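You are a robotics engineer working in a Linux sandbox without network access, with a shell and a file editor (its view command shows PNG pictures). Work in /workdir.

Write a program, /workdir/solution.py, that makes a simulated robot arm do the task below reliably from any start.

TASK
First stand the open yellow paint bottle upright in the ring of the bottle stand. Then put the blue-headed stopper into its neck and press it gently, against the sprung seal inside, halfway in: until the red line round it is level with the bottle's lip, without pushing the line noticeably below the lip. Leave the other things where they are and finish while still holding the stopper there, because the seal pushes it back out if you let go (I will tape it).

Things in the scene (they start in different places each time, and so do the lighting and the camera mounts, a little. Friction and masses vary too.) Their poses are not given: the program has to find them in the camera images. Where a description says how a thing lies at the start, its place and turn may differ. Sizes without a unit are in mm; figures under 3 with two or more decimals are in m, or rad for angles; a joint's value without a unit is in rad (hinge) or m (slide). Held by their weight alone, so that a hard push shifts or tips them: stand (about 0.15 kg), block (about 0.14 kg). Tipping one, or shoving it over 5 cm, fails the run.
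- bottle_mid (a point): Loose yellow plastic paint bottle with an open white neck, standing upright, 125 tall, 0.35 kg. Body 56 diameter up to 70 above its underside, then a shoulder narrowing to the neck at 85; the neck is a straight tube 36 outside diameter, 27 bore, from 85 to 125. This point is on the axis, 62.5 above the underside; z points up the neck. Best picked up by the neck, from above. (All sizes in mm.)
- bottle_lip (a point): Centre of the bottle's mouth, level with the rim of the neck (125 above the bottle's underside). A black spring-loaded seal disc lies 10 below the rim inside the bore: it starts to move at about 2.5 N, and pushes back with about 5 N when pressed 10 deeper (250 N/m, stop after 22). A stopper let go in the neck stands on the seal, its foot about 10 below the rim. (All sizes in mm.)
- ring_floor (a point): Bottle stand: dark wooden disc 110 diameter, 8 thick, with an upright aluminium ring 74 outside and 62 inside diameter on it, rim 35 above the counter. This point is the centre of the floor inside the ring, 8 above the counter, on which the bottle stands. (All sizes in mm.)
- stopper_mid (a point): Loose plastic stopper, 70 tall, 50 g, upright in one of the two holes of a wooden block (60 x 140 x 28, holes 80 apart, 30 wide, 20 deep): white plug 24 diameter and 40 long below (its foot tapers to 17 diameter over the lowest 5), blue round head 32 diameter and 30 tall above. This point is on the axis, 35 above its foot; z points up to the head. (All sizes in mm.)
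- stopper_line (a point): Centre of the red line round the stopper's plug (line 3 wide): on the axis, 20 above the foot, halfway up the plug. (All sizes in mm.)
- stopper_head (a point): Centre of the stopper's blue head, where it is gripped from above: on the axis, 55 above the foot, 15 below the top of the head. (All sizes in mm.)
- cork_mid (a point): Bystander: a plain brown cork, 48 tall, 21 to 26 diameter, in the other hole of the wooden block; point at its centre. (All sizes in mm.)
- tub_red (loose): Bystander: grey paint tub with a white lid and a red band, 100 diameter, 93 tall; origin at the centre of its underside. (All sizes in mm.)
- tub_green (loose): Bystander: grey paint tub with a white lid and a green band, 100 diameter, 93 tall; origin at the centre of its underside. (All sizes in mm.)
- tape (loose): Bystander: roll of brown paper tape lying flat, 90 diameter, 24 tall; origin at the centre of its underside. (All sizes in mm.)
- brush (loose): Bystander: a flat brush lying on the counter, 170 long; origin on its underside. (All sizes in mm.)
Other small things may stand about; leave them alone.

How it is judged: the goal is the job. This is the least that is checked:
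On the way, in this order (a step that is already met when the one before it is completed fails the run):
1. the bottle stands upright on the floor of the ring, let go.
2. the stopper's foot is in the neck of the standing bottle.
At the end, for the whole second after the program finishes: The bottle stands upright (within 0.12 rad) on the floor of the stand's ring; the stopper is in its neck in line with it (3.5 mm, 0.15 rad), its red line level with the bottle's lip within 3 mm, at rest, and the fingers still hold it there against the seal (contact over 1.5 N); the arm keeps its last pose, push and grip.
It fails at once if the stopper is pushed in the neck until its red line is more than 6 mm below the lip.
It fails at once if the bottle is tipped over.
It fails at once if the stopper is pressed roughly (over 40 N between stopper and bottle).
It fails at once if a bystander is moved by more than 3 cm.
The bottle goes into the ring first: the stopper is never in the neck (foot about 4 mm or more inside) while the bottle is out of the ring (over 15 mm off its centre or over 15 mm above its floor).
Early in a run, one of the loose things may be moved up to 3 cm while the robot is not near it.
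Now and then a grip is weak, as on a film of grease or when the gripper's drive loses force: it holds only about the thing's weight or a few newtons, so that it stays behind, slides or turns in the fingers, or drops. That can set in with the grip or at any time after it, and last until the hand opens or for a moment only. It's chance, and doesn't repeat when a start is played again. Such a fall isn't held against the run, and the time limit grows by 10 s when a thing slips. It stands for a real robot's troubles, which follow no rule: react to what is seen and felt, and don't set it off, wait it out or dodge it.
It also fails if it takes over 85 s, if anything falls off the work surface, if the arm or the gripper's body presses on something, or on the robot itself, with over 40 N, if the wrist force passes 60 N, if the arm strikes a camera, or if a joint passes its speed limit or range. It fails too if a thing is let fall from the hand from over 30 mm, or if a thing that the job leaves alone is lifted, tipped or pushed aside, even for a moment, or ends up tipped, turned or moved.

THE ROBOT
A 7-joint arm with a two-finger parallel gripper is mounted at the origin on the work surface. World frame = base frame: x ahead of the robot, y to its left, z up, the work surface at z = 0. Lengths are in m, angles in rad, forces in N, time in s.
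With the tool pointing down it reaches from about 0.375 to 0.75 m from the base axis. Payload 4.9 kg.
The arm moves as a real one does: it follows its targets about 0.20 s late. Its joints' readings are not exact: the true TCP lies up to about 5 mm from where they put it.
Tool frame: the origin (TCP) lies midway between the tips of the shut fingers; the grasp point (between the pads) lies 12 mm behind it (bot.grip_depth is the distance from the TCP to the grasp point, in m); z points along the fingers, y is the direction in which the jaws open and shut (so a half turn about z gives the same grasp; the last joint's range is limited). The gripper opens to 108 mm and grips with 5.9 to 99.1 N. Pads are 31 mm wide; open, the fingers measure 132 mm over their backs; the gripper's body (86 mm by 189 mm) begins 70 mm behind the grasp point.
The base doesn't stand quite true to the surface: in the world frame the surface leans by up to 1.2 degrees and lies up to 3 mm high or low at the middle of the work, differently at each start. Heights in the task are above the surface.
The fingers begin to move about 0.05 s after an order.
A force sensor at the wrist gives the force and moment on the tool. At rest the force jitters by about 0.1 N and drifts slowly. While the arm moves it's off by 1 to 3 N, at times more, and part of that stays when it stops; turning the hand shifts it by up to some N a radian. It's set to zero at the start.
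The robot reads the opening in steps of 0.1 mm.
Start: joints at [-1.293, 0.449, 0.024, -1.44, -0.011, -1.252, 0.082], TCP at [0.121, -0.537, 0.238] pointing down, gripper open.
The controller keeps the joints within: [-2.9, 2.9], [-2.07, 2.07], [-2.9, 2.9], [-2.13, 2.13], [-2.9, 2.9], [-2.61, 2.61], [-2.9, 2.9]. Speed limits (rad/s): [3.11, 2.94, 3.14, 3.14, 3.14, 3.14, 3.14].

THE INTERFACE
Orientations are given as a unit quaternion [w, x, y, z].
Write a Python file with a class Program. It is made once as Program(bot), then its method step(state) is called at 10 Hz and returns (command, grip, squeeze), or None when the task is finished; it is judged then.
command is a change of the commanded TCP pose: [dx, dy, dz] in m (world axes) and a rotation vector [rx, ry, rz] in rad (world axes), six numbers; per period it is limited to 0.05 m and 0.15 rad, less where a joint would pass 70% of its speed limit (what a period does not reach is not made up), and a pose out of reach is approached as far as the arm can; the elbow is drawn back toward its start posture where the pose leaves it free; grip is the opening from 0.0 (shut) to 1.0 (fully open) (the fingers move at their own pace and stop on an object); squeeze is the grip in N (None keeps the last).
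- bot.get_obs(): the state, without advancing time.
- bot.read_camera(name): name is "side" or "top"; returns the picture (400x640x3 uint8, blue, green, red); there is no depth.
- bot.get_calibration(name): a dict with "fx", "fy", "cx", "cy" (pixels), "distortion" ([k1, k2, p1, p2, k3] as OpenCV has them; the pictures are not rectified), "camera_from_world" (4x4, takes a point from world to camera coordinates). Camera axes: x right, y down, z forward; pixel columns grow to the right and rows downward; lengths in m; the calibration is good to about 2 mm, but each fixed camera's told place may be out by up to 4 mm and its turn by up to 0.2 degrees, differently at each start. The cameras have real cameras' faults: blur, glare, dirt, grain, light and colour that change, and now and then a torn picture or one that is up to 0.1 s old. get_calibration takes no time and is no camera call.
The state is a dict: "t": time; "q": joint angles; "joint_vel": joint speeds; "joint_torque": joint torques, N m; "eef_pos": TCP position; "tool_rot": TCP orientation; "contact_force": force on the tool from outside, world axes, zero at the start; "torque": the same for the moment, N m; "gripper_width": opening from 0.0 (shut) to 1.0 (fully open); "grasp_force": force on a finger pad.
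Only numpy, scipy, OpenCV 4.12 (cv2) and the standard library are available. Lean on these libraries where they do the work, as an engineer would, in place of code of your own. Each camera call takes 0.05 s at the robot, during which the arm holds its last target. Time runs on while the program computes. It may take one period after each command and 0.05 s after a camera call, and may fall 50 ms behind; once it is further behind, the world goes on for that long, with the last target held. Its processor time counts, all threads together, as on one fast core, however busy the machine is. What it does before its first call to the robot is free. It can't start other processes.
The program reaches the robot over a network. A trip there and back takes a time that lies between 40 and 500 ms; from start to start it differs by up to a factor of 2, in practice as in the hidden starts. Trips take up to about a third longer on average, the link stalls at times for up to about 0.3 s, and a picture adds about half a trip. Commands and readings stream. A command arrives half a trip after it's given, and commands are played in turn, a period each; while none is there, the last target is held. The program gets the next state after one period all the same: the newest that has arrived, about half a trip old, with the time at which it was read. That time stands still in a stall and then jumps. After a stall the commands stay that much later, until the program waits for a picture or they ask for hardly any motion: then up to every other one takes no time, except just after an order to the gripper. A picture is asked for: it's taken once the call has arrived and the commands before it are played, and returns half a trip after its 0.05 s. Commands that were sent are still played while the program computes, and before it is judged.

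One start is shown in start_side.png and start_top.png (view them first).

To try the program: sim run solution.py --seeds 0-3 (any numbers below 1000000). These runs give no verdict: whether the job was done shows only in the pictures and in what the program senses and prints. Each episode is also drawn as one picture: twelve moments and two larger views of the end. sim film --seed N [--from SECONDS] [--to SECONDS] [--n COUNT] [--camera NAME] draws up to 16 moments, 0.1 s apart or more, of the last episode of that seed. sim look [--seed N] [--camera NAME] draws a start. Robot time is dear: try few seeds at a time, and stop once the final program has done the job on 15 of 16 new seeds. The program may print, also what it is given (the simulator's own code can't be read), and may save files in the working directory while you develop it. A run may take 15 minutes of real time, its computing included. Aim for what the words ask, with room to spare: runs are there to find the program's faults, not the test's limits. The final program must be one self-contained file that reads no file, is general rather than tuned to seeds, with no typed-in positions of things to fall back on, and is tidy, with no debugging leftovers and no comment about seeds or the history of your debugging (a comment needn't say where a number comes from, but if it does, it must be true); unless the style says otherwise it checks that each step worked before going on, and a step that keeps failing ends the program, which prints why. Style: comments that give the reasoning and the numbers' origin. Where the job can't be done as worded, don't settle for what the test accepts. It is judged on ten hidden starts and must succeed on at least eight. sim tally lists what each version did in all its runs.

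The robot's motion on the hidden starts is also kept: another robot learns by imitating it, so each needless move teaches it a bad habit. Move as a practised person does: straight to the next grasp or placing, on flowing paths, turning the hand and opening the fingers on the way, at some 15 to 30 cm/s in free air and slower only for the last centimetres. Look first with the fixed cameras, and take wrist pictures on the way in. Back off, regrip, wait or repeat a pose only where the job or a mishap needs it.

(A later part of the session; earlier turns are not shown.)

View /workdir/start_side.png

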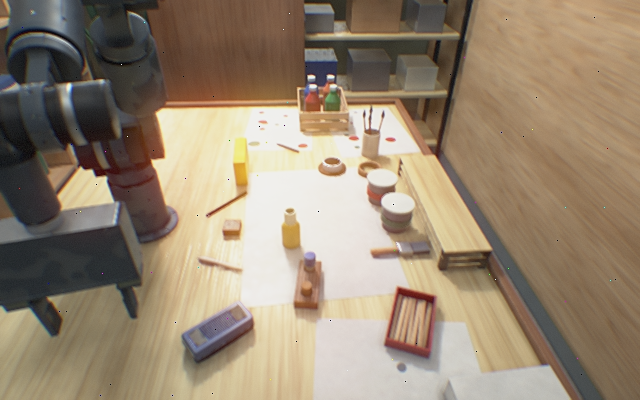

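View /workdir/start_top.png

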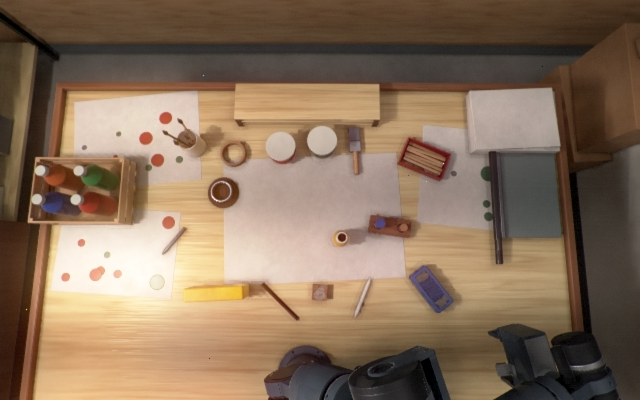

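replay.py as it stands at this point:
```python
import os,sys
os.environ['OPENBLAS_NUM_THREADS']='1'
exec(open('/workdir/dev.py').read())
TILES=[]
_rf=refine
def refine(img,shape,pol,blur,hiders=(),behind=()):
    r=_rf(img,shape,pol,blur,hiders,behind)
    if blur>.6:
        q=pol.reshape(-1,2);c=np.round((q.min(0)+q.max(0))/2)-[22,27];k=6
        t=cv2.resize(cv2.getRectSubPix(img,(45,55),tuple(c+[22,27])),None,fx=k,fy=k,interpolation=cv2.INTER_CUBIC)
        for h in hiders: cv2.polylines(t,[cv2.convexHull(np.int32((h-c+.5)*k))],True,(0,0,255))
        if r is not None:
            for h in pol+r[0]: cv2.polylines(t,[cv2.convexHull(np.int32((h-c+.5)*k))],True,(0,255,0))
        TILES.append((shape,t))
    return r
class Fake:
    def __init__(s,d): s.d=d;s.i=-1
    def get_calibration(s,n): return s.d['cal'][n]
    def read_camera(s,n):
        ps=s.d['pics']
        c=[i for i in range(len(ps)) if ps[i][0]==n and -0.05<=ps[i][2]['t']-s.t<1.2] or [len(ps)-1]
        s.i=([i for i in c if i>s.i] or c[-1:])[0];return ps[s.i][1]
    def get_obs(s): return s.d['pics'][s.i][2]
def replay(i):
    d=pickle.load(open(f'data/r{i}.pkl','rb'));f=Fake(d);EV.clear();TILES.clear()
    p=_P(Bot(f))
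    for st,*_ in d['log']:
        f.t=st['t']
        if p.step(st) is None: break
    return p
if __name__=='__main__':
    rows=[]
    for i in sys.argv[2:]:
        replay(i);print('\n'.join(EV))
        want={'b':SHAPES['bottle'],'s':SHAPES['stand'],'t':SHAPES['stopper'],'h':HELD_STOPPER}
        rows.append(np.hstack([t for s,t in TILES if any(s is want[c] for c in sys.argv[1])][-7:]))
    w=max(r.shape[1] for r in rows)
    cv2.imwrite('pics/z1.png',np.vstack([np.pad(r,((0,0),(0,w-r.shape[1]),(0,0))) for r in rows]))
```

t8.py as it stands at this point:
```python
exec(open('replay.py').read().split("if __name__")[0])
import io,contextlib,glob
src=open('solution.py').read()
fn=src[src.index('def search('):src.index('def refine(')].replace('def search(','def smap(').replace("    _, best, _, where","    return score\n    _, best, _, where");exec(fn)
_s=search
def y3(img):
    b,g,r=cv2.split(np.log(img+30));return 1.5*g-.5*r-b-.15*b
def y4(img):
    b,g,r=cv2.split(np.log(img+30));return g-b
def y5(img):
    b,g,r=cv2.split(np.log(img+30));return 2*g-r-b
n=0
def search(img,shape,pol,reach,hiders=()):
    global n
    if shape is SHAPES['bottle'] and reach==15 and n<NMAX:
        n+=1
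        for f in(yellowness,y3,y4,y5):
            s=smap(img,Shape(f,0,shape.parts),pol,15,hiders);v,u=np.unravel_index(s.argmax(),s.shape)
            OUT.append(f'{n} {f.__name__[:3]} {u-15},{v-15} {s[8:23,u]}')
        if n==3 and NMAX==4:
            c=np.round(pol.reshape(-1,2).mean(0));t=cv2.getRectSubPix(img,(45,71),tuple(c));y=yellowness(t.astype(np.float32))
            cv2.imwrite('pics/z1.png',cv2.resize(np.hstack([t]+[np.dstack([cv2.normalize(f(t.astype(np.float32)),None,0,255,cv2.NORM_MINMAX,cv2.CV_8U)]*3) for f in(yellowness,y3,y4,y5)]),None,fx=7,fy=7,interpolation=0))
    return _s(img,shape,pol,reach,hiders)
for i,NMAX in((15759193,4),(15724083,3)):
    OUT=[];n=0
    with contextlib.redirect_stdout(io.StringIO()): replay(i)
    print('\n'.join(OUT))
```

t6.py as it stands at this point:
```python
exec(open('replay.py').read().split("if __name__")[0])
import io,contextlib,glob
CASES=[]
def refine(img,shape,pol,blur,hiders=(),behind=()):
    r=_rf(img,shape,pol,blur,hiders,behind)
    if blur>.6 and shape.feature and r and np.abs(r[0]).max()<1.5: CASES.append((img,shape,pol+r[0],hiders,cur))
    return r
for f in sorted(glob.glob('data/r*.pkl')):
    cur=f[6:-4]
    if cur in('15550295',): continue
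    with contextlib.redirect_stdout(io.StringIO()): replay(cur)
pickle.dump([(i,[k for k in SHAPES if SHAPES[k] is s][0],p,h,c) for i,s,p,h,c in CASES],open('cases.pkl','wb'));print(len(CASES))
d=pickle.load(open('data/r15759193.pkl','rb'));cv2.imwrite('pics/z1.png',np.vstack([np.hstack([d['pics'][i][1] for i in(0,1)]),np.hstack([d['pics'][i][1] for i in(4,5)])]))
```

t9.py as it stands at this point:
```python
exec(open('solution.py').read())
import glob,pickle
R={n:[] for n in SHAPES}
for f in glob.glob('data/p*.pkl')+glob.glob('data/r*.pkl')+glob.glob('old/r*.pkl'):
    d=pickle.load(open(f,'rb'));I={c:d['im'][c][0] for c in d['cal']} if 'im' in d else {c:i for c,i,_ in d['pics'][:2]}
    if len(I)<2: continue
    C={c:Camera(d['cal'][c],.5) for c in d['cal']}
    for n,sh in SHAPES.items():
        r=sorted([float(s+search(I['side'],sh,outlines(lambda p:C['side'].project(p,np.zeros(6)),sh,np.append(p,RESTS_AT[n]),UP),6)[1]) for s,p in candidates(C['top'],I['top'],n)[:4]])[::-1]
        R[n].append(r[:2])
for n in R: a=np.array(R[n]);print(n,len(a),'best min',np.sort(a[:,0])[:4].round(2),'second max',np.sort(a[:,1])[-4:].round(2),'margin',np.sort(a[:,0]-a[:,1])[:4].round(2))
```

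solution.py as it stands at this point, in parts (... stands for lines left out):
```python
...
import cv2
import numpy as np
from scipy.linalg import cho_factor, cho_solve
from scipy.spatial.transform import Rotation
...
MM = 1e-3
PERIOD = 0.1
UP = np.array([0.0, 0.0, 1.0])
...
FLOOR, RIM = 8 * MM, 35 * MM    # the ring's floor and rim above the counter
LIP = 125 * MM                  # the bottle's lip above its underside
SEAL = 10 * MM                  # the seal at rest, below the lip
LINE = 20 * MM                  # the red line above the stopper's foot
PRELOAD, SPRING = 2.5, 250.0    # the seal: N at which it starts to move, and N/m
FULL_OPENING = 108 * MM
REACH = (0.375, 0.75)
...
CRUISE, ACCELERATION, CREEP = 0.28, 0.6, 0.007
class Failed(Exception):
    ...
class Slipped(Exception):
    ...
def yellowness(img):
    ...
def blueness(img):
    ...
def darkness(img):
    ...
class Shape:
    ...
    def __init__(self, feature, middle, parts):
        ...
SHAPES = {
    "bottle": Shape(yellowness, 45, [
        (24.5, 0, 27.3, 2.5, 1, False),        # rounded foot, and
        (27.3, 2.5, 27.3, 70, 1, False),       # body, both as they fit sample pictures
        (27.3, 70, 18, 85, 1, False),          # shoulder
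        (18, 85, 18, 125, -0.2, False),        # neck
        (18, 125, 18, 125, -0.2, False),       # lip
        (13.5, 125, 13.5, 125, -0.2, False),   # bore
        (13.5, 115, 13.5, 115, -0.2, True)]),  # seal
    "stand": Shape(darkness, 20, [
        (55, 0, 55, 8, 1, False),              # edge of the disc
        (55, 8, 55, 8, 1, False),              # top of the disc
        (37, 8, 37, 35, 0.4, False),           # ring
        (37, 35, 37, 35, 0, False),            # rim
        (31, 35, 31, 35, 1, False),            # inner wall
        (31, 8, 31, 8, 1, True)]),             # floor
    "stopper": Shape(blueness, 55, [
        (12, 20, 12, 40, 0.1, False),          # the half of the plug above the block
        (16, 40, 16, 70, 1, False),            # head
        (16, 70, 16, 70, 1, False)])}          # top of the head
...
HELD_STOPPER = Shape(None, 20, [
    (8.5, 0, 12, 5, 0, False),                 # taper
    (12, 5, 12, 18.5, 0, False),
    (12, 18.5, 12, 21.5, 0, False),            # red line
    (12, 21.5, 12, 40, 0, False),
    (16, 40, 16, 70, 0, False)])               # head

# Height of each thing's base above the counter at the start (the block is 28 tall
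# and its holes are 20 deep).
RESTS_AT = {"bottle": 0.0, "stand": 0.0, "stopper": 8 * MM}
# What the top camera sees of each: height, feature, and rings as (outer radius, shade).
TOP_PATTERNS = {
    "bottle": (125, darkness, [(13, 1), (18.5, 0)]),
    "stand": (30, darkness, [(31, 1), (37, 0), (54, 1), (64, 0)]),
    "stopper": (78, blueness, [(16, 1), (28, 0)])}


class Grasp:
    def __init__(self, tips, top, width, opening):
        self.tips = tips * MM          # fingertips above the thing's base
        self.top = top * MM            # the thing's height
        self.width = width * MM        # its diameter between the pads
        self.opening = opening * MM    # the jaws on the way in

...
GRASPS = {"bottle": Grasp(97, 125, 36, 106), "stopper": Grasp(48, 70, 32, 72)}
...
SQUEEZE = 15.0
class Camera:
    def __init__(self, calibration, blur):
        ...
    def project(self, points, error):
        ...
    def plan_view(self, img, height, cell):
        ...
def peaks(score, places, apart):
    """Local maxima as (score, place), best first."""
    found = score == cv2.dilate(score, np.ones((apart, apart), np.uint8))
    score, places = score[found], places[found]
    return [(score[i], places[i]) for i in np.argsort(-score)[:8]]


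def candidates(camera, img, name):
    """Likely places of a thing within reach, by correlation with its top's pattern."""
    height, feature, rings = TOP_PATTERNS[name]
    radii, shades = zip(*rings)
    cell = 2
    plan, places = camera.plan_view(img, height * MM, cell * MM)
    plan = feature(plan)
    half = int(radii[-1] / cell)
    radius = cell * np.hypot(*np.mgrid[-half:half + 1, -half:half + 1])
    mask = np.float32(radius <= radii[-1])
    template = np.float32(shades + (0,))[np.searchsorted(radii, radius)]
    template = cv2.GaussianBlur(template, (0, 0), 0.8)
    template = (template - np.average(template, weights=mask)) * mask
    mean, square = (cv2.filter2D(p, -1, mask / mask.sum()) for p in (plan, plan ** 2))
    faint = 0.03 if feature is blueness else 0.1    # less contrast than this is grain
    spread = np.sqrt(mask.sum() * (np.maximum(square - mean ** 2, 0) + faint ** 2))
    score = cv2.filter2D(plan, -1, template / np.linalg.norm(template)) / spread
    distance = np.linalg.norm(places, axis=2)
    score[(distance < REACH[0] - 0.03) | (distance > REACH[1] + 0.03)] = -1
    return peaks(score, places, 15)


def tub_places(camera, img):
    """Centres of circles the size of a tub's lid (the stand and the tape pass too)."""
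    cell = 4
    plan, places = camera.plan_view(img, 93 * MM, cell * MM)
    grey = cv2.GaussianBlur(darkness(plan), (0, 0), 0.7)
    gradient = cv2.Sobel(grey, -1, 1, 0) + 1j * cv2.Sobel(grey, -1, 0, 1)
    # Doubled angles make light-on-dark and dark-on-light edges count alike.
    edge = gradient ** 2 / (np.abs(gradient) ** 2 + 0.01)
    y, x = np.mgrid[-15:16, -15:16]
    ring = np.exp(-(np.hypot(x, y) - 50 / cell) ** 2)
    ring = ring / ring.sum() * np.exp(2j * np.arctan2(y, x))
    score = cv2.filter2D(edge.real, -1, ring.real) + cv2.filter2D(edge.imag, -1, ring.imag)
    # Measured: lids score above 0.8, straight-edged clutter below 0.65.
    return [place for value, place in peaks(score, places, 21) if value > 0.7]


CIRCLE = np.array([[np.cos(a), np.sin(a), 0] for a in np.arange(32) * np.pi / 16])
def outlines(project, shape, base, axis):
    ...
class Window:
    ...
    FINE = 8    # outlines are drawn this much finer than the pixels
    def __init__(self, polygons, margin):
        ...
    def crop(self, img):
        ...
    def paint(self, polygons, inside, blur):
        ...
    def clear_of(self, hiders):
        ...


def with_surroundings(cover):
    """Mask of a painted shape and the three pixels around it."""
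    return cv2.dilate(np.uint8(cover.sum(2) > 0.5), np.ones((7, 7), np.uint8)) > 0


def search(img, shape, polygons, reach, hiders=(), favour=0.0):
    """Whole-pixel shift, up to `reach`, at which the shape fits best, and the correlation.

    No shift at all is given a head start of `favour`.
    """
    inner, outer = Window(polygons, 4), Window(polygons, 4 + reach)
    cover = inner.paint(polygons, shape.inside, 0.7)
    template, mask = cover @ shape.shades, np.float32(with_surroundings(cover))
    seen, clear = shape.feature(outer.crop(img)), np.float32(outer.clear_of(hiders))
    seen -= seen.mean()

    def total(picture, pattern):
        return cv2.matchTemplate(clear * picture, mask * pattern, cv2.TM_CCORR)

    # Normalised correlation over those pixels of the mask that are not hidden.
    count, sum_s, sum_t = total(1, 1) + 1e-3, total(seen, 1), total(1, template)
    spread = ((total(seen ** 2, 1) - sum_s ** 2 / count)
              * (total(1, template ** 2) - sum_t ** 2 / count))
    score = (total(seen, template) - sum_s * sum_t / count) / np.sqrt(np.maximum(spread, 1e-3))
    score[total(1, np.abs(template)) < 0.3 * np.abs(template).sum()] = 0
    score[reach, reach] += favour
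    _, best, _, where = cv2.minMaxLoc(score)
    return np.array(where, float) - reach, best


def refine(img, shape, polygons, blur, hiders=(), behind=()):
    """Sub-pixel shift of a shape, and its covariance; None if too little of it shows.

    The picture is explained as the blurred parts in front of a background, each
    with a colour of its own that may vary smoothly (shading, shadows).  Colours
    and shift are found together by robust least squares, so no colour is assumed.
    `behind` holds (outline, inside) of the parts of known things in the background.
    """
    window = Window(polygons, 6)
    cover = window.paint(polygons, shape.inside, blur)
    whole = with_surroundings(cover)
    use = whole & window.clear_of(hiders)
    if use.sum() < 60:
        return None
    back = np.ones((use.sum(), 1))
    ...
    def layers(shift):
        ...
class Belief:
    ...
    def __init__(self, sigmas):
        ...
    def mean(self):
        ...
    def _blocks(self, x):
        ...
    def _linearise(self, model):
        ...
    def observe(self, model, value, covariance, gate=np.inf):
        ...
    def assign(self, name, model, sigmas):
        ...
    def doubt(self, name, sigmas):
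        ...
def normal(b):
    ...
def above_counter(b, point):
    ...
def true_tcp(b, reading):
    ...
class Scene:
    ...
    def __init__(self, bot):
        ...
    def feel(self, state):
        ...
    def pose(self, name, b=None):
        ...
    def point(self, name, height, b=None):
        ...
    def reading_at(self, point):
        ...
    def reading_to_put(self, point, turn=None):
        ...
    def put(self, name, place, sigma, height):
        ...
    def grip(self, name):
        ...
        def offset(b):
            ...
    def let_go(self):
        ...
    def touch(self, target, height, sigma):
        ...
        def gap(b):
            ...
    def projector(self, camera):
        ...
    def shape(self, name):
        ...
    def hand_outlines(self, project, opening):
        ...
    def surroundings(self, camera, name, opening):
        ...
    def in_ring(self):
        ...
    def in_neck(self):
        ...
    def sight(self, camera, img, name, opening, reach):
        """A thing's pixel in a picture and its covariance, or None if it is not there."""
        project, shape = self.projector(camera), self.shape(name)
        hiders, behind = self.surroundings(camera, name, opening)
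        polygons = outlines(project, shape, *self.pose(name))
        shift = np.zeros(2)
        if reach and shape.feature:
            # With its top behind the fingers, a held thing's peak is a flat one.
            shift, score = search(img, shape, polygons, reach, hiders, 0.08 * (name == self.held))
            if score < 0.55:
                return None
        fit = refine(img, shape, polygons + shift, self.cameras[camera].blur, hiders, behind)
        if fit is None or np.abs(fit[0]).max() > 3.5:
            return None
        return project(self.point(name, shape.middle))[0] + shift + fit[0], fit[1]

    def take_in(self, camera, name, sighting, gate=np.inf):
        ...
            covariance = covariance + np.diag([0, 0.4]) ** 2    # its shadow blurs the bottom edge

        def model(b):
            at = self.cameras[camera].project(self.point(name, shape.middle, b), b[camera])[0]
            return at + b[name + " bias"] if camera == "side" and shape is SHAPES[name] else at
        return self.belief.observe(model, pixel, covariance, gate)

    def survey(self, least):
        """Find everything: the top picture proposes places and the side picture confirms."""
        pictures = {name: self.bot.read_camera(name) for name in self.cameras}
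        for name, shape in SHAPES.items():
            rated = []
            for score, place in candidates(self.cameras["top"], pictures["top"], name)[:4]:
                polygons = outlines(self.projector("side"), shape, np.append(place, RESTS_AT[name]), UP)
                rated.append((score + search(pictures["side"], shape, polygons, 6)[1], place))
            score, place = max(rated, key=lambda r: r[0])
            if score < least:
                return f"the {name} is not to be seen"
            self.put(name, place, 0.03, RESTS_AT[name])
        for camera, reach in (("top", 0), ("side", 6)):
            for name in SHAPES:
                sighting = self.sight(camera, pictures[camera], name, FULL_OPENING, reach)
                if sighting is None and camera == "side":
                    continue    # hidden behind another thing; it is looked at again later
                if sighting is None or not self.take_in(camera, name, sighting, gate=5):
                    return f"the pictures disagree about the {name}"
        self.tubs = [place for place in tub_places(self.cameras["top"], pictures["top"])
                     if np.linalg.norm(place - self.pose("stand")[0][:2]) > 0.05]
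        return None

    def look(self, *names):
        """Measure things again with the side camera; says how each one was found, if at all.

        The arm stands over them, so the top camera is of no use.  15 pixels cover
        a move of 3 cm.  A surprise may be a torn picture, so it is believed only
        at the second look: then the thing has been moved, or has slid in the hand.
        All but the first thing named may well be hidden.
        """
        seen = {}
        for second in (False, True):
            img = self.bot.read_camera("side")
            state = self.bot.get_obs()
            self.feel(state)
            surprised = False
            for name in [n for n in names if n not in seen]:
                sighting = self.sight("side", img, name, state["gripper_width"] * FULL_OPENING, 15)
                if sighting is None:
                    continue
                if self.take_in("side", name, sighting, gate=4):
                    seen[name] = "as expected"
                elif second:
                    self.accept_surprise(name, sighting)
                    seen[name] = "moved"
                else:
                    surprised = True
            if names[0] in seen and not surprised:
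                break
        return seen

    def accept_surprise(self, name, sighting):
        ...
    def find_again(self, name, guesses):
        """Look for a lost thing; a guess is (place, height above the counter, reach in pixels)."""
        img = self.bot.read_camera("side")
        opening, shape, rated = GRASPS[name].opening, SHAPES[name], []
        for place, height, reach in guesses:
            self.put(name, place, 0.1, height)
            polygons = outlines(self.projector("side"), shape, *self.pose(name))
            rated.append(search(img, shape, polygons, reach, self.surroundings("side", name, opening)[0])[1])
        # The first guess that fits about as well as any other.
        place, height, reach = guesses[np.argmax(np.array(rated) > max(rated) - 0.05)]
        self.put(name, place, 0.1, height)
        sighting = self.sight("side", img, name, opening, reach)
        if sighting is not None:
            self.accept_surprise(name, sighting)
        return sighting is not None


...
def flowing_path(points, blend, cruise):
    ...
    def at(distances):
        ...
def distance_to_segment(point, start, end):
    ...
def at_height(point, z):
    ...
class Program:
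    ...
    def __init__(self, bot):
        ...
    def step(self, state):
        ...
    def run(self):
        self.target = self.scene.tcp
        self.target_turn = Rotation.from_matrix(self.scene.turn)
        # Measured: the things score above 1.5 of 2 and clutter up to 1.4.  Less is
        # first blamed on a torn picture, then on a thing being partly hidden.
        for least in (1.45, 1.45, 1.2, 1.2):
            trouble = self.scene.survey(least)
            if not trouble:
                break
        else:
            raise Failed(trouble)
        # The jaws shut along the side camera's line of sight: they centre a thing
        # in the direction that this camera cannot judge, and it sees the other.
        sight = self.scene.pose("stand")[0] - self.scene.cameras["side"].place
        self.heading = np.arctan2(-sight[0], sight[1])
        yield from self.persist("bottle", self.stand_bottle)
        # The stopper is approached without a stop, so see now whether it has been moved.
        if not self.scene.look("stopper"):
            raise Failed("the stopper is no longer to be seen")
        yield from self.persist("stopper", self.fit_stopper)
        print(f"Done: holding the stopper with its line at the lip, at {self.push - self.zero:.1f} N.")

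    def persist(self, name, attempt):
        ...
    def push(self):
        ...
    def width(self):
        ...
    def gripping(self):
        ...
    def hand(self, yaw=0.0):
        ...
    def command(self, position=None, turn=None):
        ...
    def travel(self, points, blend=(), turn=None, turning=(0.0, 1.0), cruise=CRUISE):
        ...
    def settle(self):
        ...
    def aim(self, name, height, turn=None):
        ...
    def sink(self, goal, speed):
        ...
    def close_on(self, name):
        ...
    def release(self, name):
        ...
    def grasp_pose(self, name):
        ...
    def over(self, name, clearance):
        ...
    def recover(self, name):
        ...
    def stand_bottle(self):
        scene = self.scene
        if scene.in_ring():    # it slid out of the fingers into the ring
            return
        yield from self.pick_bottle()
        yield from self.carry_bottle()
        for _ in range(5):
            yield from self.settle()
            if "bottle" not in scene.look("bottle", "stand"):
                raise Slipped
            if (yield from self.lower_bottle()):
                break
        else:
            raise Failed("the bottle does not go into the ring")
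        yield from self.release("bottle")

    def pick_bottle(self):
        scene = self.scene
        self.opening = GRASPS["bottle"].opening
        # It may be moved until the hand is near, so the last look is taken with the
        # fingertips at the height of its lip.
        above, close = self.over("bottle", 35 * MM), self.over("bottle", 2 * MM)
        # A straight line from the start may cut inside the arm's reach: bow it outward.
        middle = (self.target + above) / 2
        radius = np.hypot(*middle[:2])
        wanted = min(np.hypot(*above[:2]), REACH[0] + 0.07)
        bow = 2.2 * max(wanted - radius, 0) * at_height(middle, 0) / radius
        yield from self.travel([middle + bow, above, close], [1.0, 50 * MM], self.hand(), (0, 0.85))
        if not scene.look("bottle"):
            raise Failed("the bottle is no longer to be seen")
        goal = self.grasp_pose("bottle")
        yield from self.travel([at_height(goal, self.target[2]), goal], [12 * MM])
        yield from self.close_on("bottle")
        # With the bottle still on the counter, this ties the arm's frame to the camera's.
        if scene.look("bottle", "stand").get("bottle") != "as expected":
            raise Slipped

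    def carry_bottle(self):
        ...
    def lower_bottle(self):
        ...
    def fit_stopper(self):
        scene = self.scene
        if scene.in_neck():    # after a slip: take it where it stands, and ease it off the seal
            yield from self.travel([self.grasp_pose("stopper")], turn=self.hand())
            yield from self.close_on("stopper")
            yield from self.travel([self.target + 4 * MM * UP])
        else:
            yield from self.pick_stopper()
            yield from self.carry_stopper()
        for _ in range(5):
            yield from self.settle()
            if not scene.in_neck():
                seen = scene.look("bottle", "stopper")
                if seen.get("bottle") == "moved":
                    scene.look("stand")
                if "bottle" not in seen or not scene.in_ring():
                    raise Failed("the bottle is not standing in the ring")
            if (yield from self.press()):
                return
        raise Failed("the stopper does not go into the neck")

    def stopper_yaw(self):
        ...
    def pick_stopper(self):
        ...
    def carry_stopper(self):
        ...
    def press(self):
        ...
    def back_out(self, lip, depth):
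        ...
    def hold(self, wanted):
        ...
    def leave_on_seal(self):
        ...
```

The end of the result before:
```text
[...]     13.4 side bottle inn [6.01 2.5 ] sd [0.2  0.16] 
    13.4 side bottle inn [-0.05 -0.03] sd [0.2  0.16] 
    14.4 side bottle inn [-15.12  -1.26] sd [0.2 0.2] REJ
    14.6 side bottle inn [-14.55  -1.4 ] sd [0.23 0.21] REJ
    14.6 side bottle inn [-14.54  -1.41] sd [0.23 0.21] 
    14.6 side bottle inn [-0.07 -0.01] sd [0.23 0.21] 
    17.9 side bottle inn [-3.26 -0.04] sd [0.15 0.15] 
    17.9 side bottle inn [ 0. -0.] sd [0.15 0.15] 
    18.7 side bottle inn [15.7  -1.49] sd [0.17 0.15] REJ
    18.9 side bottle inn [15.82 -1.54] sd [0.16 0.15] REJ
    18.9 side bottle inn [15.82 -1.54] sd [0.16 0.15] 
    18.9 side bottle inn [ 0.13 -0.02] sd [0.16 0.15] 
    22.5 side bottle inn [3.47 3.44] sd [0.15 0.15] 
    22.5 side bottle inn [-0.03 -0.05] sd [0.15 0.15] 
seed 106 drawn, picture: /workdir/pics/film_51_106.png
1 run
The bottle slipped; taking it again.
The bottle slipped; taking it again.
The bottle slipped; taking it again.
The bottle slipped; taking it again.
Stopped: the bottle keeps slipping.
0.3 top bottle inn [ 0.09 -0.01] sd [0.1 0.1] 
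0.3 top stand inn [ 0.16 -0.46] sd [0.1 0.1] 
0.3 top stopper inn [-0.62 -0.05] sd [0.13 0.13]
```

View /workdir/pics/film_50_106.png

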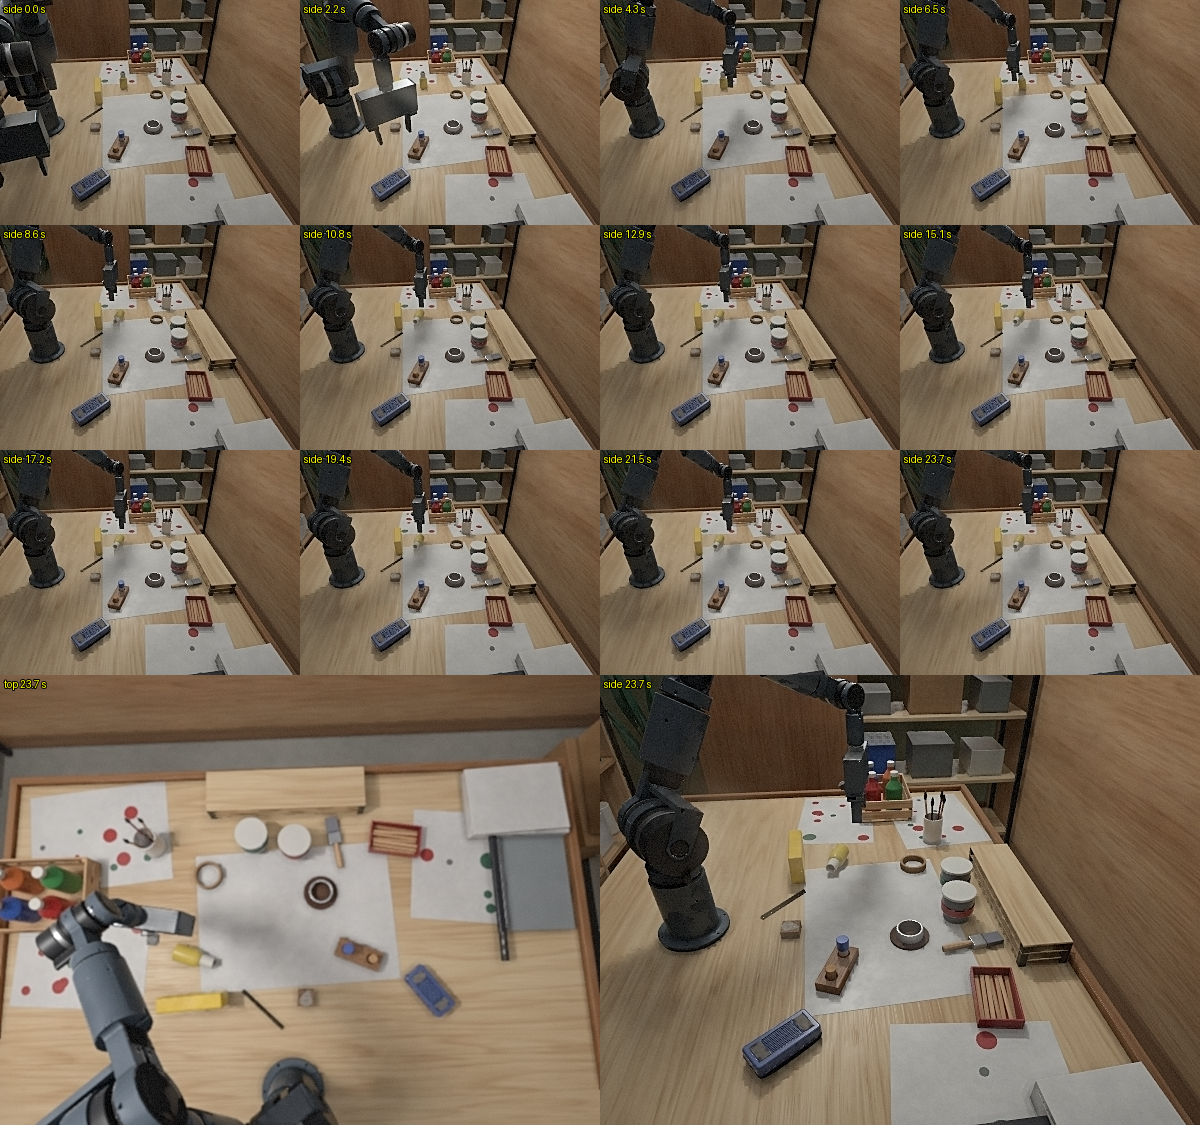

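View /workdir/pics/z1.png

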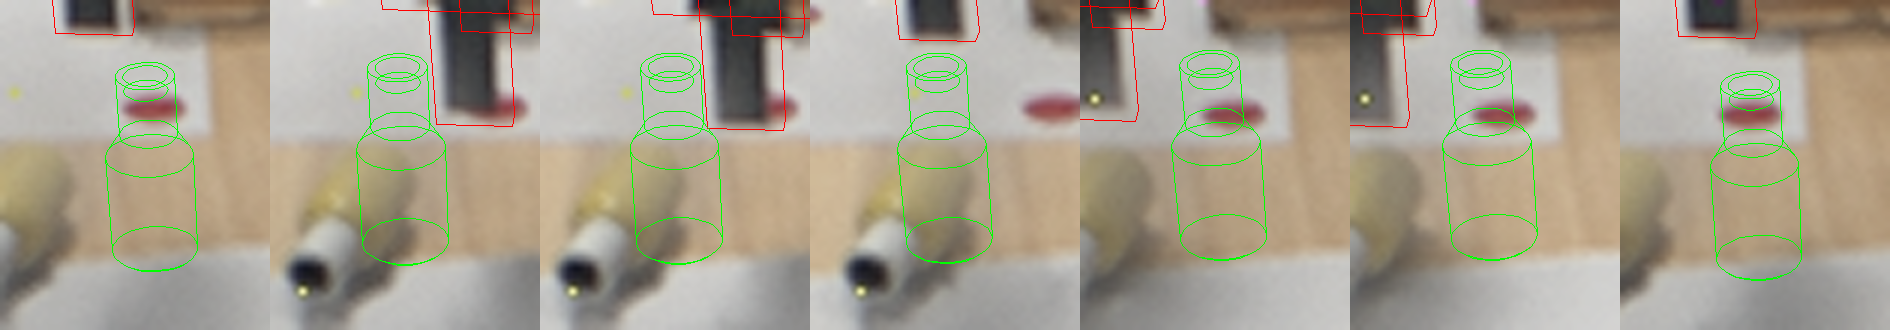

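```bash
cd /workdir; cat > t10.py <<'E'
exec(open('replay.py').read().split("if __name__")[0])
import io,contextlib,glob
src=open('solution.py').read()
fn=src[src.index('def search('):src.index('def refine(')].replace('def search(','def smap(').replace("    _, best, _, where","    return score\n    _, best, _, where");exec(fn)
_s=search;n=0
def search(img,shape,pol,reach,hiders=(),fav=0):
    global n
    if shape is SHAPES['bottle'] and reach==15 and n<1:
        n+=1;s=smap(img,shape,pol,15,hiders);OUT.append((s.max(),s[15,15],s[13:18,13:18].max()))
        q=pol.reshape(-1,2);c=np.round((q.min(0)+q.max(0))/2);t=cv2.getRectSubPix(img,(71,71),tuple(c));f=yellowness(t.astype(np.float32));OUT.append((f.min(),f.max(),f[42,35],f[45,18]))
        a=cv2.resize(t,None,fx=7,fy=7,interpolation=cv2.INTER_CUBIC)
        for h in hiders: cv2.polylines(a,[cv2.convexHull(np.int32((h-c+35.5)*7))],True,(0,0,255))
        for h in pol: cv2.polylines(a,[cv2.convexHull(np.int32((h-c+35.5)*7))],True,(0,255,0))
        g=lambda f:np.dstack([cv2.resize(cv2.normalize(f,None,0,255,cv2.NORM_MINMAX,cv2.CV_8U),(497,497),interpolation=0)]*3)
        cv2.imwrite('pics/z1.png',np.hstack([a,g(f),g(s)]))
    return _s(img,shape,pol,reach,hiders,fav)
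OUT=[]
with contextlib.redirect_stdout(io.StringIO()): replay(16731565)
print(OUT)
E
python3 t10.py
```

View /workdir/pics/z1.png

```text
[(np.float32(0.7191854), np.float32(0.587054), np.float32(0.61207867)), (np.float32(-2.1052027), np.float32(-0.38848972), np.float32(-0.67493105), np.float32(-0.6792035))]
```

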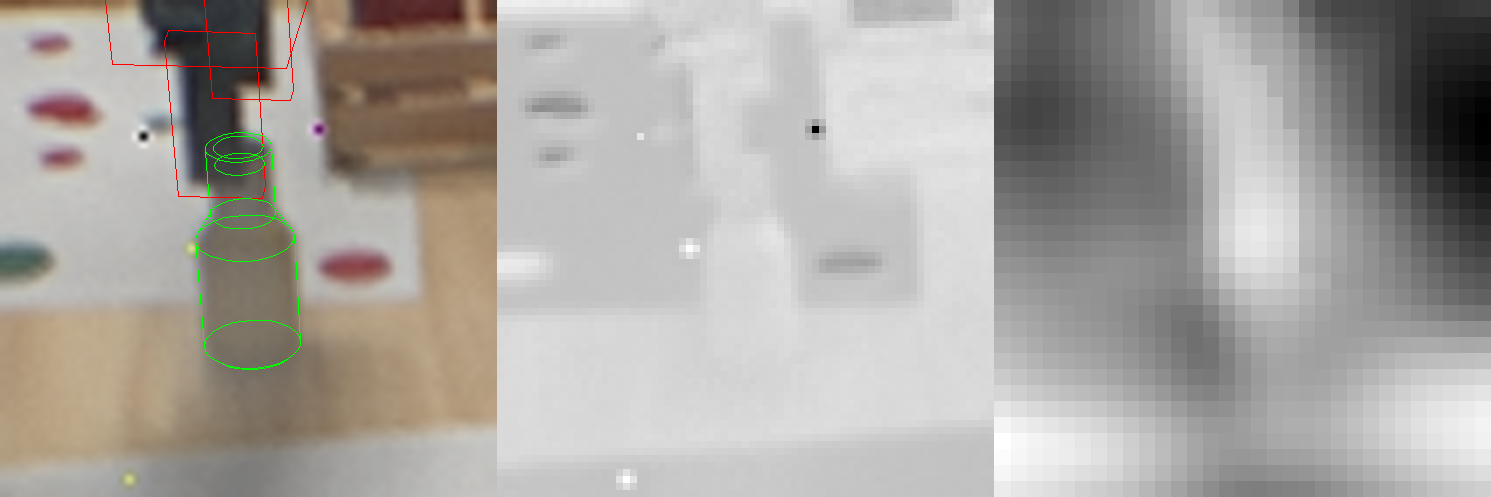

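```bash
cd /workdir; cat > t6.py <<'E'
exec(open('replay.py').read().split("if __name__")[0])
import io,contextlib,glob,shutil
CASES=[]
_s2=Scene.sight
def sg(self,cam,img,name,op,reach):
    r=_s2(self,cam,img,name,op,reach)
    if cam=='side' and reach==15 and self.shape(name).feature and abs(self.bot.b.t-self.bot.b.get_obs()['t'])<.6 and self.bot.b.t<(6 if cur in BAD else 11 if name=='bottle' else 15):
        pr=self.projector('side');pol=outlines(pr,SHAPES[name],*self.pose(name));p=self.point(name,SHAPES[name].middle)
        J=(pr([p+[1e-3,0,0],p+[0,1e-3,0]])-pr(p)).T
        if cur=='16731565':
            if not any(c[5]==cur for c in CASES): CASES.append((img,name,pol,self.surroundings('side',name,op)[0],J,cur,False))
        elif r is not None: CASES.append((img,name,pol+r[0]-pr(p)[0],self.surroundings('side',name,op)[0],J,cur,self.held==name))
    return r
Scene.sight=sg
BAD=('16731565','16427875','16427916','16537437','15759193','15724100')
for f in glob.glob('old/r157*.pkl'): shutil.copy(f,'data')
for f in sorted(glob.glob('data/r*.pkl')):
    cur=f[6:-4]
    with contextlib.redirect_stdout(io.StringIO()): replay(cur)
pickle.dump(CASES,open('cases.pkl','wb'));print(len(CASES))
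E
python3 t6.py; cat > t7.py <<'E'
import os
os.environ['OPENBLAS_NUM_THREADS']='1'
exec(open('solution.py').read())
import pickle
src=open('solution.py').read()
fn=src[src.index('def search('):src.index('def refine(')].replace('def search(','def smap(').replace("    _, best, _, where","    return score\n    _, best, _, where");exec(fn)
C=pickle.load(open('cases.pkl','rb'))
def emap(img,shape,pol,reach,hiders,fl=.1):
    inner,outer=Window(pol,4),Window(pol,4+reach)
    def tens(a):
        g=np.atleast_3d(cv2.Sobel(a,-1,1,0)+1j*cv2.Sobel(a,-1,0,1));return (g**2).sum(2),(abs(g)**2).sum(2)
    t,_=tens(inner.paint(pol,shape.inside,.7).sum(2))
    e,m=tens(cv2.GaussianBlur(np.log(outer.crop(img)+30),(0,0),.6));e=e/(m+fl)
    cl=np.float32(outer.clear_of(hiders));M=lambda a,b:cv2.matchTemplate(np.float32(a*cl),np.float32(b),cv2.TM_CCORR)
    return (M(e.real,t.real)+M(e.imag,t.imag))/(M(1,abs(t))+.2*abs(t).sum())
rng=np.random.default_rng(0);vv,uu=np.mgrid[-15:16,-15:16]
R={}
for img,n,pol,h,J,c,held in C:
  if held: continue
  for sm in (0,.6,.6,.8,.8):
    if c=='16731565' and sm: continue
    m=pol.reshape(-1,2).mean(0)+rng.normal(0,6,2);Y,X=np.mgrid[:400,:640];a=(sm*np.exp(-((X-m[0])**2+(Y-m[1])**2)**2/2/25.**4))[...,None]
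    im=np.uint8(img*(1-a)+a*(.5*cv2.GaussianBlur(img,(0,0),5)+.5*rng.uniform(70,150))+rng.normal(0,2*sm,img.shape).clip(-3,3))
    for moved in(0,1):
        an=rng.uniform(0,7);d=np.round(J@np.array([np.cos(an),np.sin(an)])*rng.uniform(15,30)*moved)
        s=smap(im,SHAPES[n],pol-d,15,h);e=emap(im,SHAPES[n],pol-d,15,h);e2=emap(im,SHAPES[n],pol-d,15,h,.03)
        ok=np.linalg.norm(np.dstack([uu,vv])@np.linalg.inv(J).T,axis=2)<38
        for k,v in(('now',s),('ell',np.where(ok,s,-1)),('ell+e',np.where(ok,(s+e)/2,-1)),('ell+e2',np.where(ok,(s+e2)/2,-1)),('e2',np.where(ok,e2,-1)),('all+e2',(s+e2)/2)):
            i=v.argmax();err=np.hypot(uu.flat[i]-d[0],vv.flat[i]-d[1]);R.setdefault((n,k,sm),[]).append((err,v.max()))
            if c=='16731565': print(k,err,v.max())
for k,v in sorted(R.items()):
    v=np.array(v);print(k,len(v),'bad>2.3:',(v[:,0]>2.3).sum(),'>5:',(v[:,0]>5).sum(),'score pct',np.percentile(v[:,1],[2,20,50]).round(2),'bad scores',np.sort(v[v[:,0]>2.3,1])[-3:].round(2))
E
python3 t7.py
```

```text
85
now 19.209372712298546 0.7191854
ell 1.4142135623730951 0.61207867
ell+e 0.0 0.5636529
ell+e2 0.0 0.5807167
e2 1.0 0.6000502
all+e2 0.0 0.5807167
now 19.209372712298546 0.7191854
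ell 1.4142135623730951 0.6120786
ell+e 0.0 0.56365275
ell+e2 0.0 0.5807167
e2 1.0 0.6000502
all+e2 0.0 0.5807167
('bottle', 'all+e2', 0) 48 bad>2.3: 0 >5: 0 score pct [0.58 0.74 0.77] bad scores []
('bottle', 'all+e2', 0.6) 92 bad>2.3: 0 >5: 0 score pct [0.65 0.69 0.75] bad scores []
('bottle', 'all+e2', 0.8) 92 bad>2.3: 0 >5: 0 score pct [0.57 0.63 0.72] bad scores []
('bottle', 'e2', 0) 48 bad>2.3: 0 >5: 0 score pct [0.49 0.55 0.63] bad scores []
('bottle', 'e2', 0.6) 92 bad>2.3: 0 >5: 0 score pct [0.41 0.47 0.6 ] bad scores []
('bottle', 'e2', 0.8) 92 bad>2.3: 2 >5: 0 score pct [0.28 0.42 0.57] bad scores [0.5 0.5]
('bottle', 'ell', 0) 48 bad>2.3: 0 >5: 0 score pct [0.61 0.92 0.94] bad scores []
('bottle', 'ell', 0.6) 92 bad>2.3: 0 >5: 0 score pct [0.83 0.89 0.91] bad scores []
('bottle', 'ell', 0.8) 92 bad>2.3: 0 >5: 0 score pct [0.72 0.85 0.89] bad scores []
('bottle', 'ell+e', 0) 48 bad>2.3: 0 >5: 0 score pct [0.56 0.71 0.75] bad scores []
('bottle', 'ell+e', 0.6) 92 bad>2.3: 0 >5: 0 score pct [0.59 0.63 0.71] bad scores []
('bottle', 'ell+e', 0.8) 92 bad>2.3: 0 >5: 0 score pct [0.51 0.57 0.67] bad scores []
('bottle', 'ell+e2', 0) 48 bad>2.3: 0 >5: 0 score pct [0.58 0.74 0.77] bad scores []
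('bottle', 'ell+e2', 0.6) 92 bad>2.3: 0 >5: 0 score pct [0.65 0.69 0.75] bad scores []
('bottle', 'ell+e2', 0.8) 92 bad>2.3: 0 >5: 0 score pct [0.57 0.63 0.72] bad scores []
('bottle', 'now', 0) 48 bad>2.3: 2 >5: 2 score pct [0.72 0.92 0.94] bad scores [0.72 0.72]
('bottle', 'now', 0.6) 92 bad>2.3: 0 >5: 0 score pct [0.83 0.89 0.91] bad scores []
('bottle', 'now', 0.8) 92 bad>2.3: 0 >5: 0 score pct [0.72 0.85 0.89] bad scores []
('stand', 'all+e2', 0) 58 bad>2.3: 0 >5: 0 score pct [0.73 0.78 0.83] bad scores []
('stand', 'all+e2', 0.6) 116 bad>2.3: 0 >5: 0 score pct [0.69 0.75 0.82] bad scores []
('stand', 'all+e2', 0.8) 116 bad>2.3: 0 >5: 0 score pct [0.65 0.72 0.78] bad scores []
('stand', 'e2', 0) 58 bad>2.3: 0 >5: 0 score pct [0.64 0.7  0.76] bad scores []
('stand', 'e2', 0.6) 116 bad>2.3: 0 >5: 0 score pct [0.64 0.69 0.75] bad scores []
('stand', 'e2', 0.8) 116 bad>2.3: 0 >5: 0 score pct [0.63 0.66 0.72] bad scores []
('stand', 'ell', 0) 58 bad>2.3: 0 >5: 0 score pct [0.82 0.87 0.89] bad scores []
('stand', 'ell', 0.6) 116 bad>2.3: 0 >5: 0 score pct [0.77 0.83 0.87] bad scores []
('stand', 'ell', 0.8) 116 bad>2.3: 0 >5: 0 score pct [0.7  0.77 0.82] bad scores []
('stand', 'ell+e', 0) 58 bad>2.3: 0 >5: 0 score pct [0.72 0.77 0.82] bad scores []
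('stand', 'ell+e', 0.6) 116 bad>2.3: 0 >5: 0 score pct [0.67 0.74 0.79] bad scores []
('stand', 'ell+e', 0.8) 116 bad>2.3: 0 >5: 0 score pct [0.62 0.68 0.73] bad scores []
('stand', 'ell+e2', 0) 58 bad>2.3: 0 >5: 0 score pct [0.73 0.78 0.83] bad scores []
('stand', 'ell+e2', 0.6) 116 bad>2.3: 0 >5: 0 score pct [0.69 0.75 0.82] bad scores []
('stand', 'ell+e2', 0.8) 116 bad>2.3: 0 >5: 0 score pct [0.65 0.72 0.78] bad scores []
('stand', 'now', 0) 58 bad>2.3: 0 >5: 0 score pct [0.82 0.87 0.89] bad scores []
('stand', 'now', 0.6) 116 bad>2.3: 0 >5: 0 score pct [0.77 0.83 0.87] bad scores []
('stand', 'now', 0.8) 116 bad>2.3: 0 >5: 0 score pct [0.7  0.77 0.82] bad scores []
('stopper', 'all+e2', 0) 14 bad>2.3: 0 >5: 0 score pct [0.66 0.7  0.74] bad scores []
('stopper', 'all+e2', 0.6) 28 bad>2.3: 0 >5: 0 score pct [0.58 0.63 0.68] bad scores []
('stopper', 'all+e2', 0.8) 28 bad>2.3: 0 >5: 0 score pct [0.5  0.54 0.6 ] bad scores []
('stopper', 'e2', 0) 14 bad>2.3: 0 >5: 0 score pct [0.5  0.56 0.59] bad scores []
('stopper', 'e2', 0.6) 28 bad>2.3: 0 >5: 0 score pct [0.39 0.44 0.47] bad scores []
('stopper', 'e2', 0.8) 28 bad>2.3: 8 >5: 8 score pct [0.28 0.31 0.36] bad scores [0.45 0.46 0.46]
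('stopper', 'ell', 0) 14 bad>2.3: 0 >5: 0 score pct [0.83 0.87 0.9 ] bad scores []
('stopper', 'ell', 0.6) 28 bad>2.3: 0 >5: 0 score pct [0.81 0.84 0.88] bad scores []
('stopper', 'ell', 0.8) 28 bad>2.3: 4 >5: 0 score pct [0.78 0.79 0.84] bad scores [0.78 0.79 0.79]
('stopper', 'ell+e', 0) 14 bad>2.3: 0 >5: 0 score pct [0.63 0.69 0.72] bad scores []
('stopper', 'ell+e', 0.6) 28 bad>2.3: 0 >5: 0 score pct [0.54 0.58 0.61] bad scores []
('stopper', 'ell+e', 0.8) 28 bad>2.3: 0 >5: 0 score pct [0.46 0.5  0.53] bad scores []
('stopper', 'ell+e2', 0) 14 bad>2.3: 0 >5: 0 score pct [0.66 0.7  0.74] bad scores []
('stopper', 'ell+e2', 0.6) 28 bad>2.3: 0 >5: 0 score pct [0.58 0.63 0.68] bad scores []
('stopper', 'ell+e2', 0.8) 28 bad>2.3: 0 >5: 0 score pct [0.5  0.54 0.6 ] bad scores []
('stopper', 'now', 0) 14 bad>2.3: 0 >5: 0 score pct [0.83 0.87 0.9 ] bad scores []
('stopper', 'now', 0.6) 28 bad>2.3: 0 >5: 0 score pct [0.81 0.84 0.88] bad scores []
('stopper', 'now', 0.8) 28 bad>2.3: 4 >5: 0 score pct [0.78 0.79 0.84] bad scores [0.78 0.79 0.79]
```

```bash
cd /workdir; python3 - <<'E'
exec(open('ed.py').read())
between("def search(","def refine(",'''def search(img, shape, polygons, reach, hiders=(), favour=0.0):
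    """Whole-pixel shift at which a shape fits the side picture best, and its score, up to 1.

    Colour and outline count half each: a smudge on the lens dulls the one, and
    shadows mislead the other.  No shift at all gets a head start of `favour`.
    """
    inner, outer = Window(polygons, 4), Window(polygons, 4 + reach)
    cover = inner.paint(polygons, shape.inside, 0.7)
    area, clear = outer.crop(img), outer.clear_of(hiders)

    def total(picture, pattern):
        """At each shift, the sum of the product over the pixels that are not hidden."""
        return cv2.matchTemplate(np.float32(clear * picture), np.float32(pattern), cv2.TM_CCORR)

    mask = with_surroundings(cover)
    template, seen = cover @ shape.shades * mask, shape.feature(area)
    seen -= seen.mean()
    count, sum_s, sum_t = total(1, mask) + 1e-3, total(seen, mask), total(1, template)
    spread = ((total(seen ** 2, mask) - sum_s ** 2 / count)
              * (total(1, template ** 2) - sum_t ** 2 / count))
    colour = (total(seen, template) - sum_s * sum_t / count) / np.sqrt(np.maximum(spread, 1e-3))

    found, wanted = edges(cv2.GaussianBlur(np.log(area + 30), (0, 0), 0.6), 0.03), edges(cover.sum(2), 10)
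    outline = total(found.real, wanted.real) + total(found.imag, wanted.imag)
    outline /= total(1, np.abs(wanted)) + 0.2 * np.abs(wanted).sum()

    score = (colour + outline) / 2
    score[total(1, np.abs(template)) < 0.3 * np.abs(template).sum()] = 0    # mostly hidden
    score[np.abs(np.arange(-reach, reach + 1)) > 0.7 * reach] = 0    # the counter is foreshortened
    score[reach, reach] += favour
    _, best, _, where = cv2.minMaxLoc(score)
    return np.array(where, float) - reach, best


''')
rep('''def tub_places(''','''def edges(img, faint):
    """Edge directions as complex numbers, of length near 1 where the edge is not `faint`.

    The angles are doubled, so that light-on-dark and dark-on-light count alike.
    """
    gradient = np.atleast_3d(cv2.Sobel(img, -1, 1, 0) + 1j * cv2.Sobel(img, -1, 0, 1))
    return (gradient ** 2).sum(2) / ((np.abs(gradient) ** 2).sum(2) + faint)


def tub_places(''')
between("    grey = cv2.GaussianBlur(darkness","    y, x = np.mgrid","    edge = edges(cv2.GaussianBlur(darkness(plan), (0, 0), 0.7), 0.01)\n")
between("# What the top camera sees of each","class Grasp",'''# Each thing in a plan view made from either picture: the plan's height, the
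# feature, and rings about the thing as (outer radius, shade).
PATTERNS = {
    "top": {"bottle": (125, darkness, [(13, 1), (18.5, 0)]),
            "stand": (30, darkness, [(31, 1), (37, 0), (54, 1), (64, 0)]),
            "stopper": (78, blueness, [(16, 1), (28, 0)])},
    "side": {"bottle": (40, yellowness, [(30, 1), (60, 0)]),
             "stand": (15, darkness, [(55, 1), (90, 0)]),
             "stopper": (63, blueness, [(18, 1), (40, 0)])}}


''')
rep('''def candidates(camera, img, name):
    """Likely places of a thing within reach, by correlation with its top's pattern."""
    height, feature, rings = TOP_PATTERNS[name]''','''def candidates(camera, img, pattern):
    """Likely places of a thing within reach, by correlation with its pattern."""
    height, feature, rings = pattern''')
between("    def survey(","        self.tubs = [place",'''    def locate(self, name, pictures, proposer):
        """The likeliest place that one camera proposes, with its score there and in the side picture."""
        shape, rated = SHAPES[name], []
        for score, place in candidates(self.cameras[proposer], pictures[proposer], PATTERNS[proposer][name])[:4]:
            polygons = outlines(self.projector("side"), shape, np.append(place, RESTS_AT[name]), UP)
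            rated.append((score if proposer == "top" else 0, search(pictures["side"], shape, polygons, 7)[1], place))
        return max(rated, key=lambda r: r[0] + r[1])

    def survey(self, lenient):
        """Find everything; returns what went wrong, if anything.

        The top picture proposes places and the side picture confirms them.  If
        `lenient`, one camera will do, as glare or dirt may blind the other.
        """
        pictures = {name: self.bot.read_camera(name) for name in self.cameras}
        witnesses = {}
        for name in SHAPES:
            # Measured: the things score above 0.7 from the top and 0.55 from the side;
            # clutter may do as well from the top, but not in both.
            top, side, place = self.locate(name, pictures, "top")
            witnesses[name] = ("top", "side")
            if top < 0.6 or side < 0.5:
                _, alone, there = self.locate(name, pictures, "side")
                if lenient and alone > 0.55:
                    place, witnesses[name] = there, ("side",)
                elif not (lenient and top > 0.6):
                    return f"the {name} is not to be seen"
            self.put(name, place, 0.03, RESTS_AT[name])
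        for camera, reach in (("top", 0), ("side", 7)):
            for name in [n for n in SHAPES if camera in witnesses[n]]:
                sighting = self.sight(camera, pictures[camera], name, FULL_OPENING, reach)
                if sighting is None and camera != witnesses[name][0]:
                    continue    # hidden behind another thing; it is looked at again later
                if sighting is None or not self.take_in(camera, name, sighting, gate=5):
                    return f"the pictures disagree about the {name}"
''')
between("        # Measured: the things score above 1.5","            if not trouble",'''        for attempt in range(8):    # tears and flares pass, so ask for both cameras at first
            trouble = self.scene.survey(lenient=attempt > 2)
''')
rep("0.08 * (name == self.held))\n            if score < 0.55:","0.05 * (name == self.held))\n            if score < 0.42:")
rep("FULL_OPENING, 15)","FULL_OPENING, 13)")
rep("15 pixels cover","13 pixels cover")
rep("        All but the first thing named may well be hidden.\n","        All but the first thing named may well be hidden.  What is not seen keeps\n        its place: the fingers and the force sensor will show if that is wrong.\n")
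rep("        # The first guess that","        if max(rated) < 0.55:\n            return False\n        # The first guess that")
rep('''        if not self.scene.look("stopper"):
            raise Failed("the stopper is no longer to be seen")
''','''        self.scene.look("stopper")
''')
rep('''            if "bottle" not in scene.look("bottle", "stand"):
                raise Slipped
''','''            scene.look("bottle", "stand")
''')
rep('''        if not scene.look("bottle"):
            raise Failed("the bottle is no longer to be seen")
''','''        scene.look("bottle")
''')
rep('''get("bottle") != "as expected":
            raise Slipped''','''get("bottle") == "moved":
            raise Slipped    # it is not held squarely''')
rep('''                seen = scene.look("bottle", "stopper")
                if seen.get("bottle") == "moved":''','''                if scene.look("bottle", "stopper").get("bottle") == "moved":''')
rep('''if "bottle" not in seen or not scene.in_ring():''','''if not scene.in_ring():''')
save()
E
cat > t9.py <<'E'
import os,time
os.environ['OPENBLAS_NUM_THREADS']='1'
exec(open('solution.py').read())
import glob,pickle
np.set_printoptions(suppress=True,precision=2,linewidth=200)
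R={n:[] for n in SHAPES};rng=np.random.default_rng(0);N={n:[] for n in SHAPES};T=[]
for f in glob.glob('data/p*.pkl')+glob.glob('data/r*.pkl'):
    d=pickle.load(open(f,'rb'));I={c:d['im'][c][0] for c in d['cal']} if 'im' in d else {c:i for c,i,_ in d['pics'][:2]}
    if len(I)<2: continue
    st=d['st'] if 'st' in d else d['log'][0][0]
    class B:
        def get_calibration(s,n): return d['cal'][n]
        def read_camera(s,n): return I[n]
    sc=Scene(B());sc.feel(st)
    for n in SHAPES:
        t,s,p=sc.locate(n,I,'top');_,a,q=sc.locate(n,I,'side')
        oth=[(k,search(I['side'],SHAPES[n],outlines(sc.projector('side'),SHAPES[n],np.append(x,RESTS_AT[n]),UP),7)[1]) for c in I for k,x in candidates(sc.cameras[c],I[c],PATTERNS[c][n])[:4] if np.linalg.norm(x-q)>.09]
        R[n].append((t,s,a,np.linalg.norm(p-q)*1000,max(o[1] for o in oth)))
        for k in range(8):
            x=np.array([rng.uniform(.38,.62),rng.uniform(-.3,.42)])
            if np.linalg.norm((x-q)*[1,.5])>.12: N[n].append(search(I['side'],SHAPES[n],outlines(sc.projector('side'),SHAPES[n],np.append(x,0),UP),13)[1])
    t0=time.process_time();r=sc.survey(False);T.append(time.process_time()-t0);m=sc.belief.mean
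    I['top']=I['top']*0+250;s2=Scene(B());s2.feel(st);r2=s2.survey(True)
    e=np.array([s2.belief.mean[n]-m[n] for n in SHAPES])*1000
    if r or r2 or np.abs(e).max()>15: print(f,r,r2,e.ravel())
for n in R: a=np.array(R[n]);print(n,len(a),'top',np.sort(a[:,0])[:4],'side',np.sort(a[:,1])[:4],'alone',np.sort(a[:,2])[:4],'dist',np.sort(a[:,3])[-4:],'clutter',np.sort(a[:,4])[-4:],'null',np.percentile(N[n],[50,90,99]))
print(np.mean(T))
H=[search(img,SHAPES[n],pol,13,h,.05*held)+(n,held) for img,n,pol,h,J,c,held in pickle.load(open('cases.pkl','rb'))]
print(sorted((round(h[1],2),h[2],h[3]) for h in H)[:8],[h for h in H if np.abs(h[0]).max()>1])
E
python3 t9.py
```

```text
data/p6.pkl None None [ 3.41 16.58 -2.21  2.49  6.9  -0.85  1.38  5.65 -0.48]
data/r16537437.pkl None the pictures disagree about the stopper [  -4.04   -5.56    0.39   -3.38   -4.56   -1.16 -122.53  461.59    0.69]
data/r15724108.pkl None None [ 3.39 15.77 -2.16  2.27  6.74 -0.87  1.53  5.32 -0.46]
data/r16093249.pkl the bottle is not to be seen None [ 427.51  -38.75   -0.13  444.39  125.32   -0.    486.71 -326.24    7.64]
data/r16427916.pkl None the pictures disagree about the stopper [  -4.04   -5.56    0.39   -3.38   -4.56   -1.16 -122.53  461.59    0.69]
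bottle 30 top [0.63 0.86 0.88 0.88] side [0.29 0.64 0.7  0.71] alone [0.61 0.71 0.71 0.72] dist [ 44.    46.69  48.66 578.91] clutter [0.55 0.56 0.59 0.59] null [0.19 0.4  0.47]
stand 30 top [0.54 0.72 0.72 0.72] side [0.64 0.74 0.74 0.74] alone [0.64 0.74 0.74 0.74] dist [18.44 18.44 18.44 20.4 ] clutter [0.59 0.59 0.61 0.63] null [0.14 0.35 0.48]
stopper 30 top [0.41 0.77 0.88 0.88] side [0.35 0.54 0.54 0.59] alone [0.55 0.56 0.65 0.65] dist [ 18.11 281.31 476.42 476.42] clutter [0.54 0.58 0.59 0.59] null [0.23 0.37 0.5 ]
0.2690933194333331
[(0.58, 'bottle', False), (0.65, 'stopper', False), (0.7, 'stopper', False), (0.71, 'bottle', False), (0.71, 'stopper', False), (0.73, 'bottle', False), (0.73, 'bottle', True), (0.73, 'stand', False)] []
```

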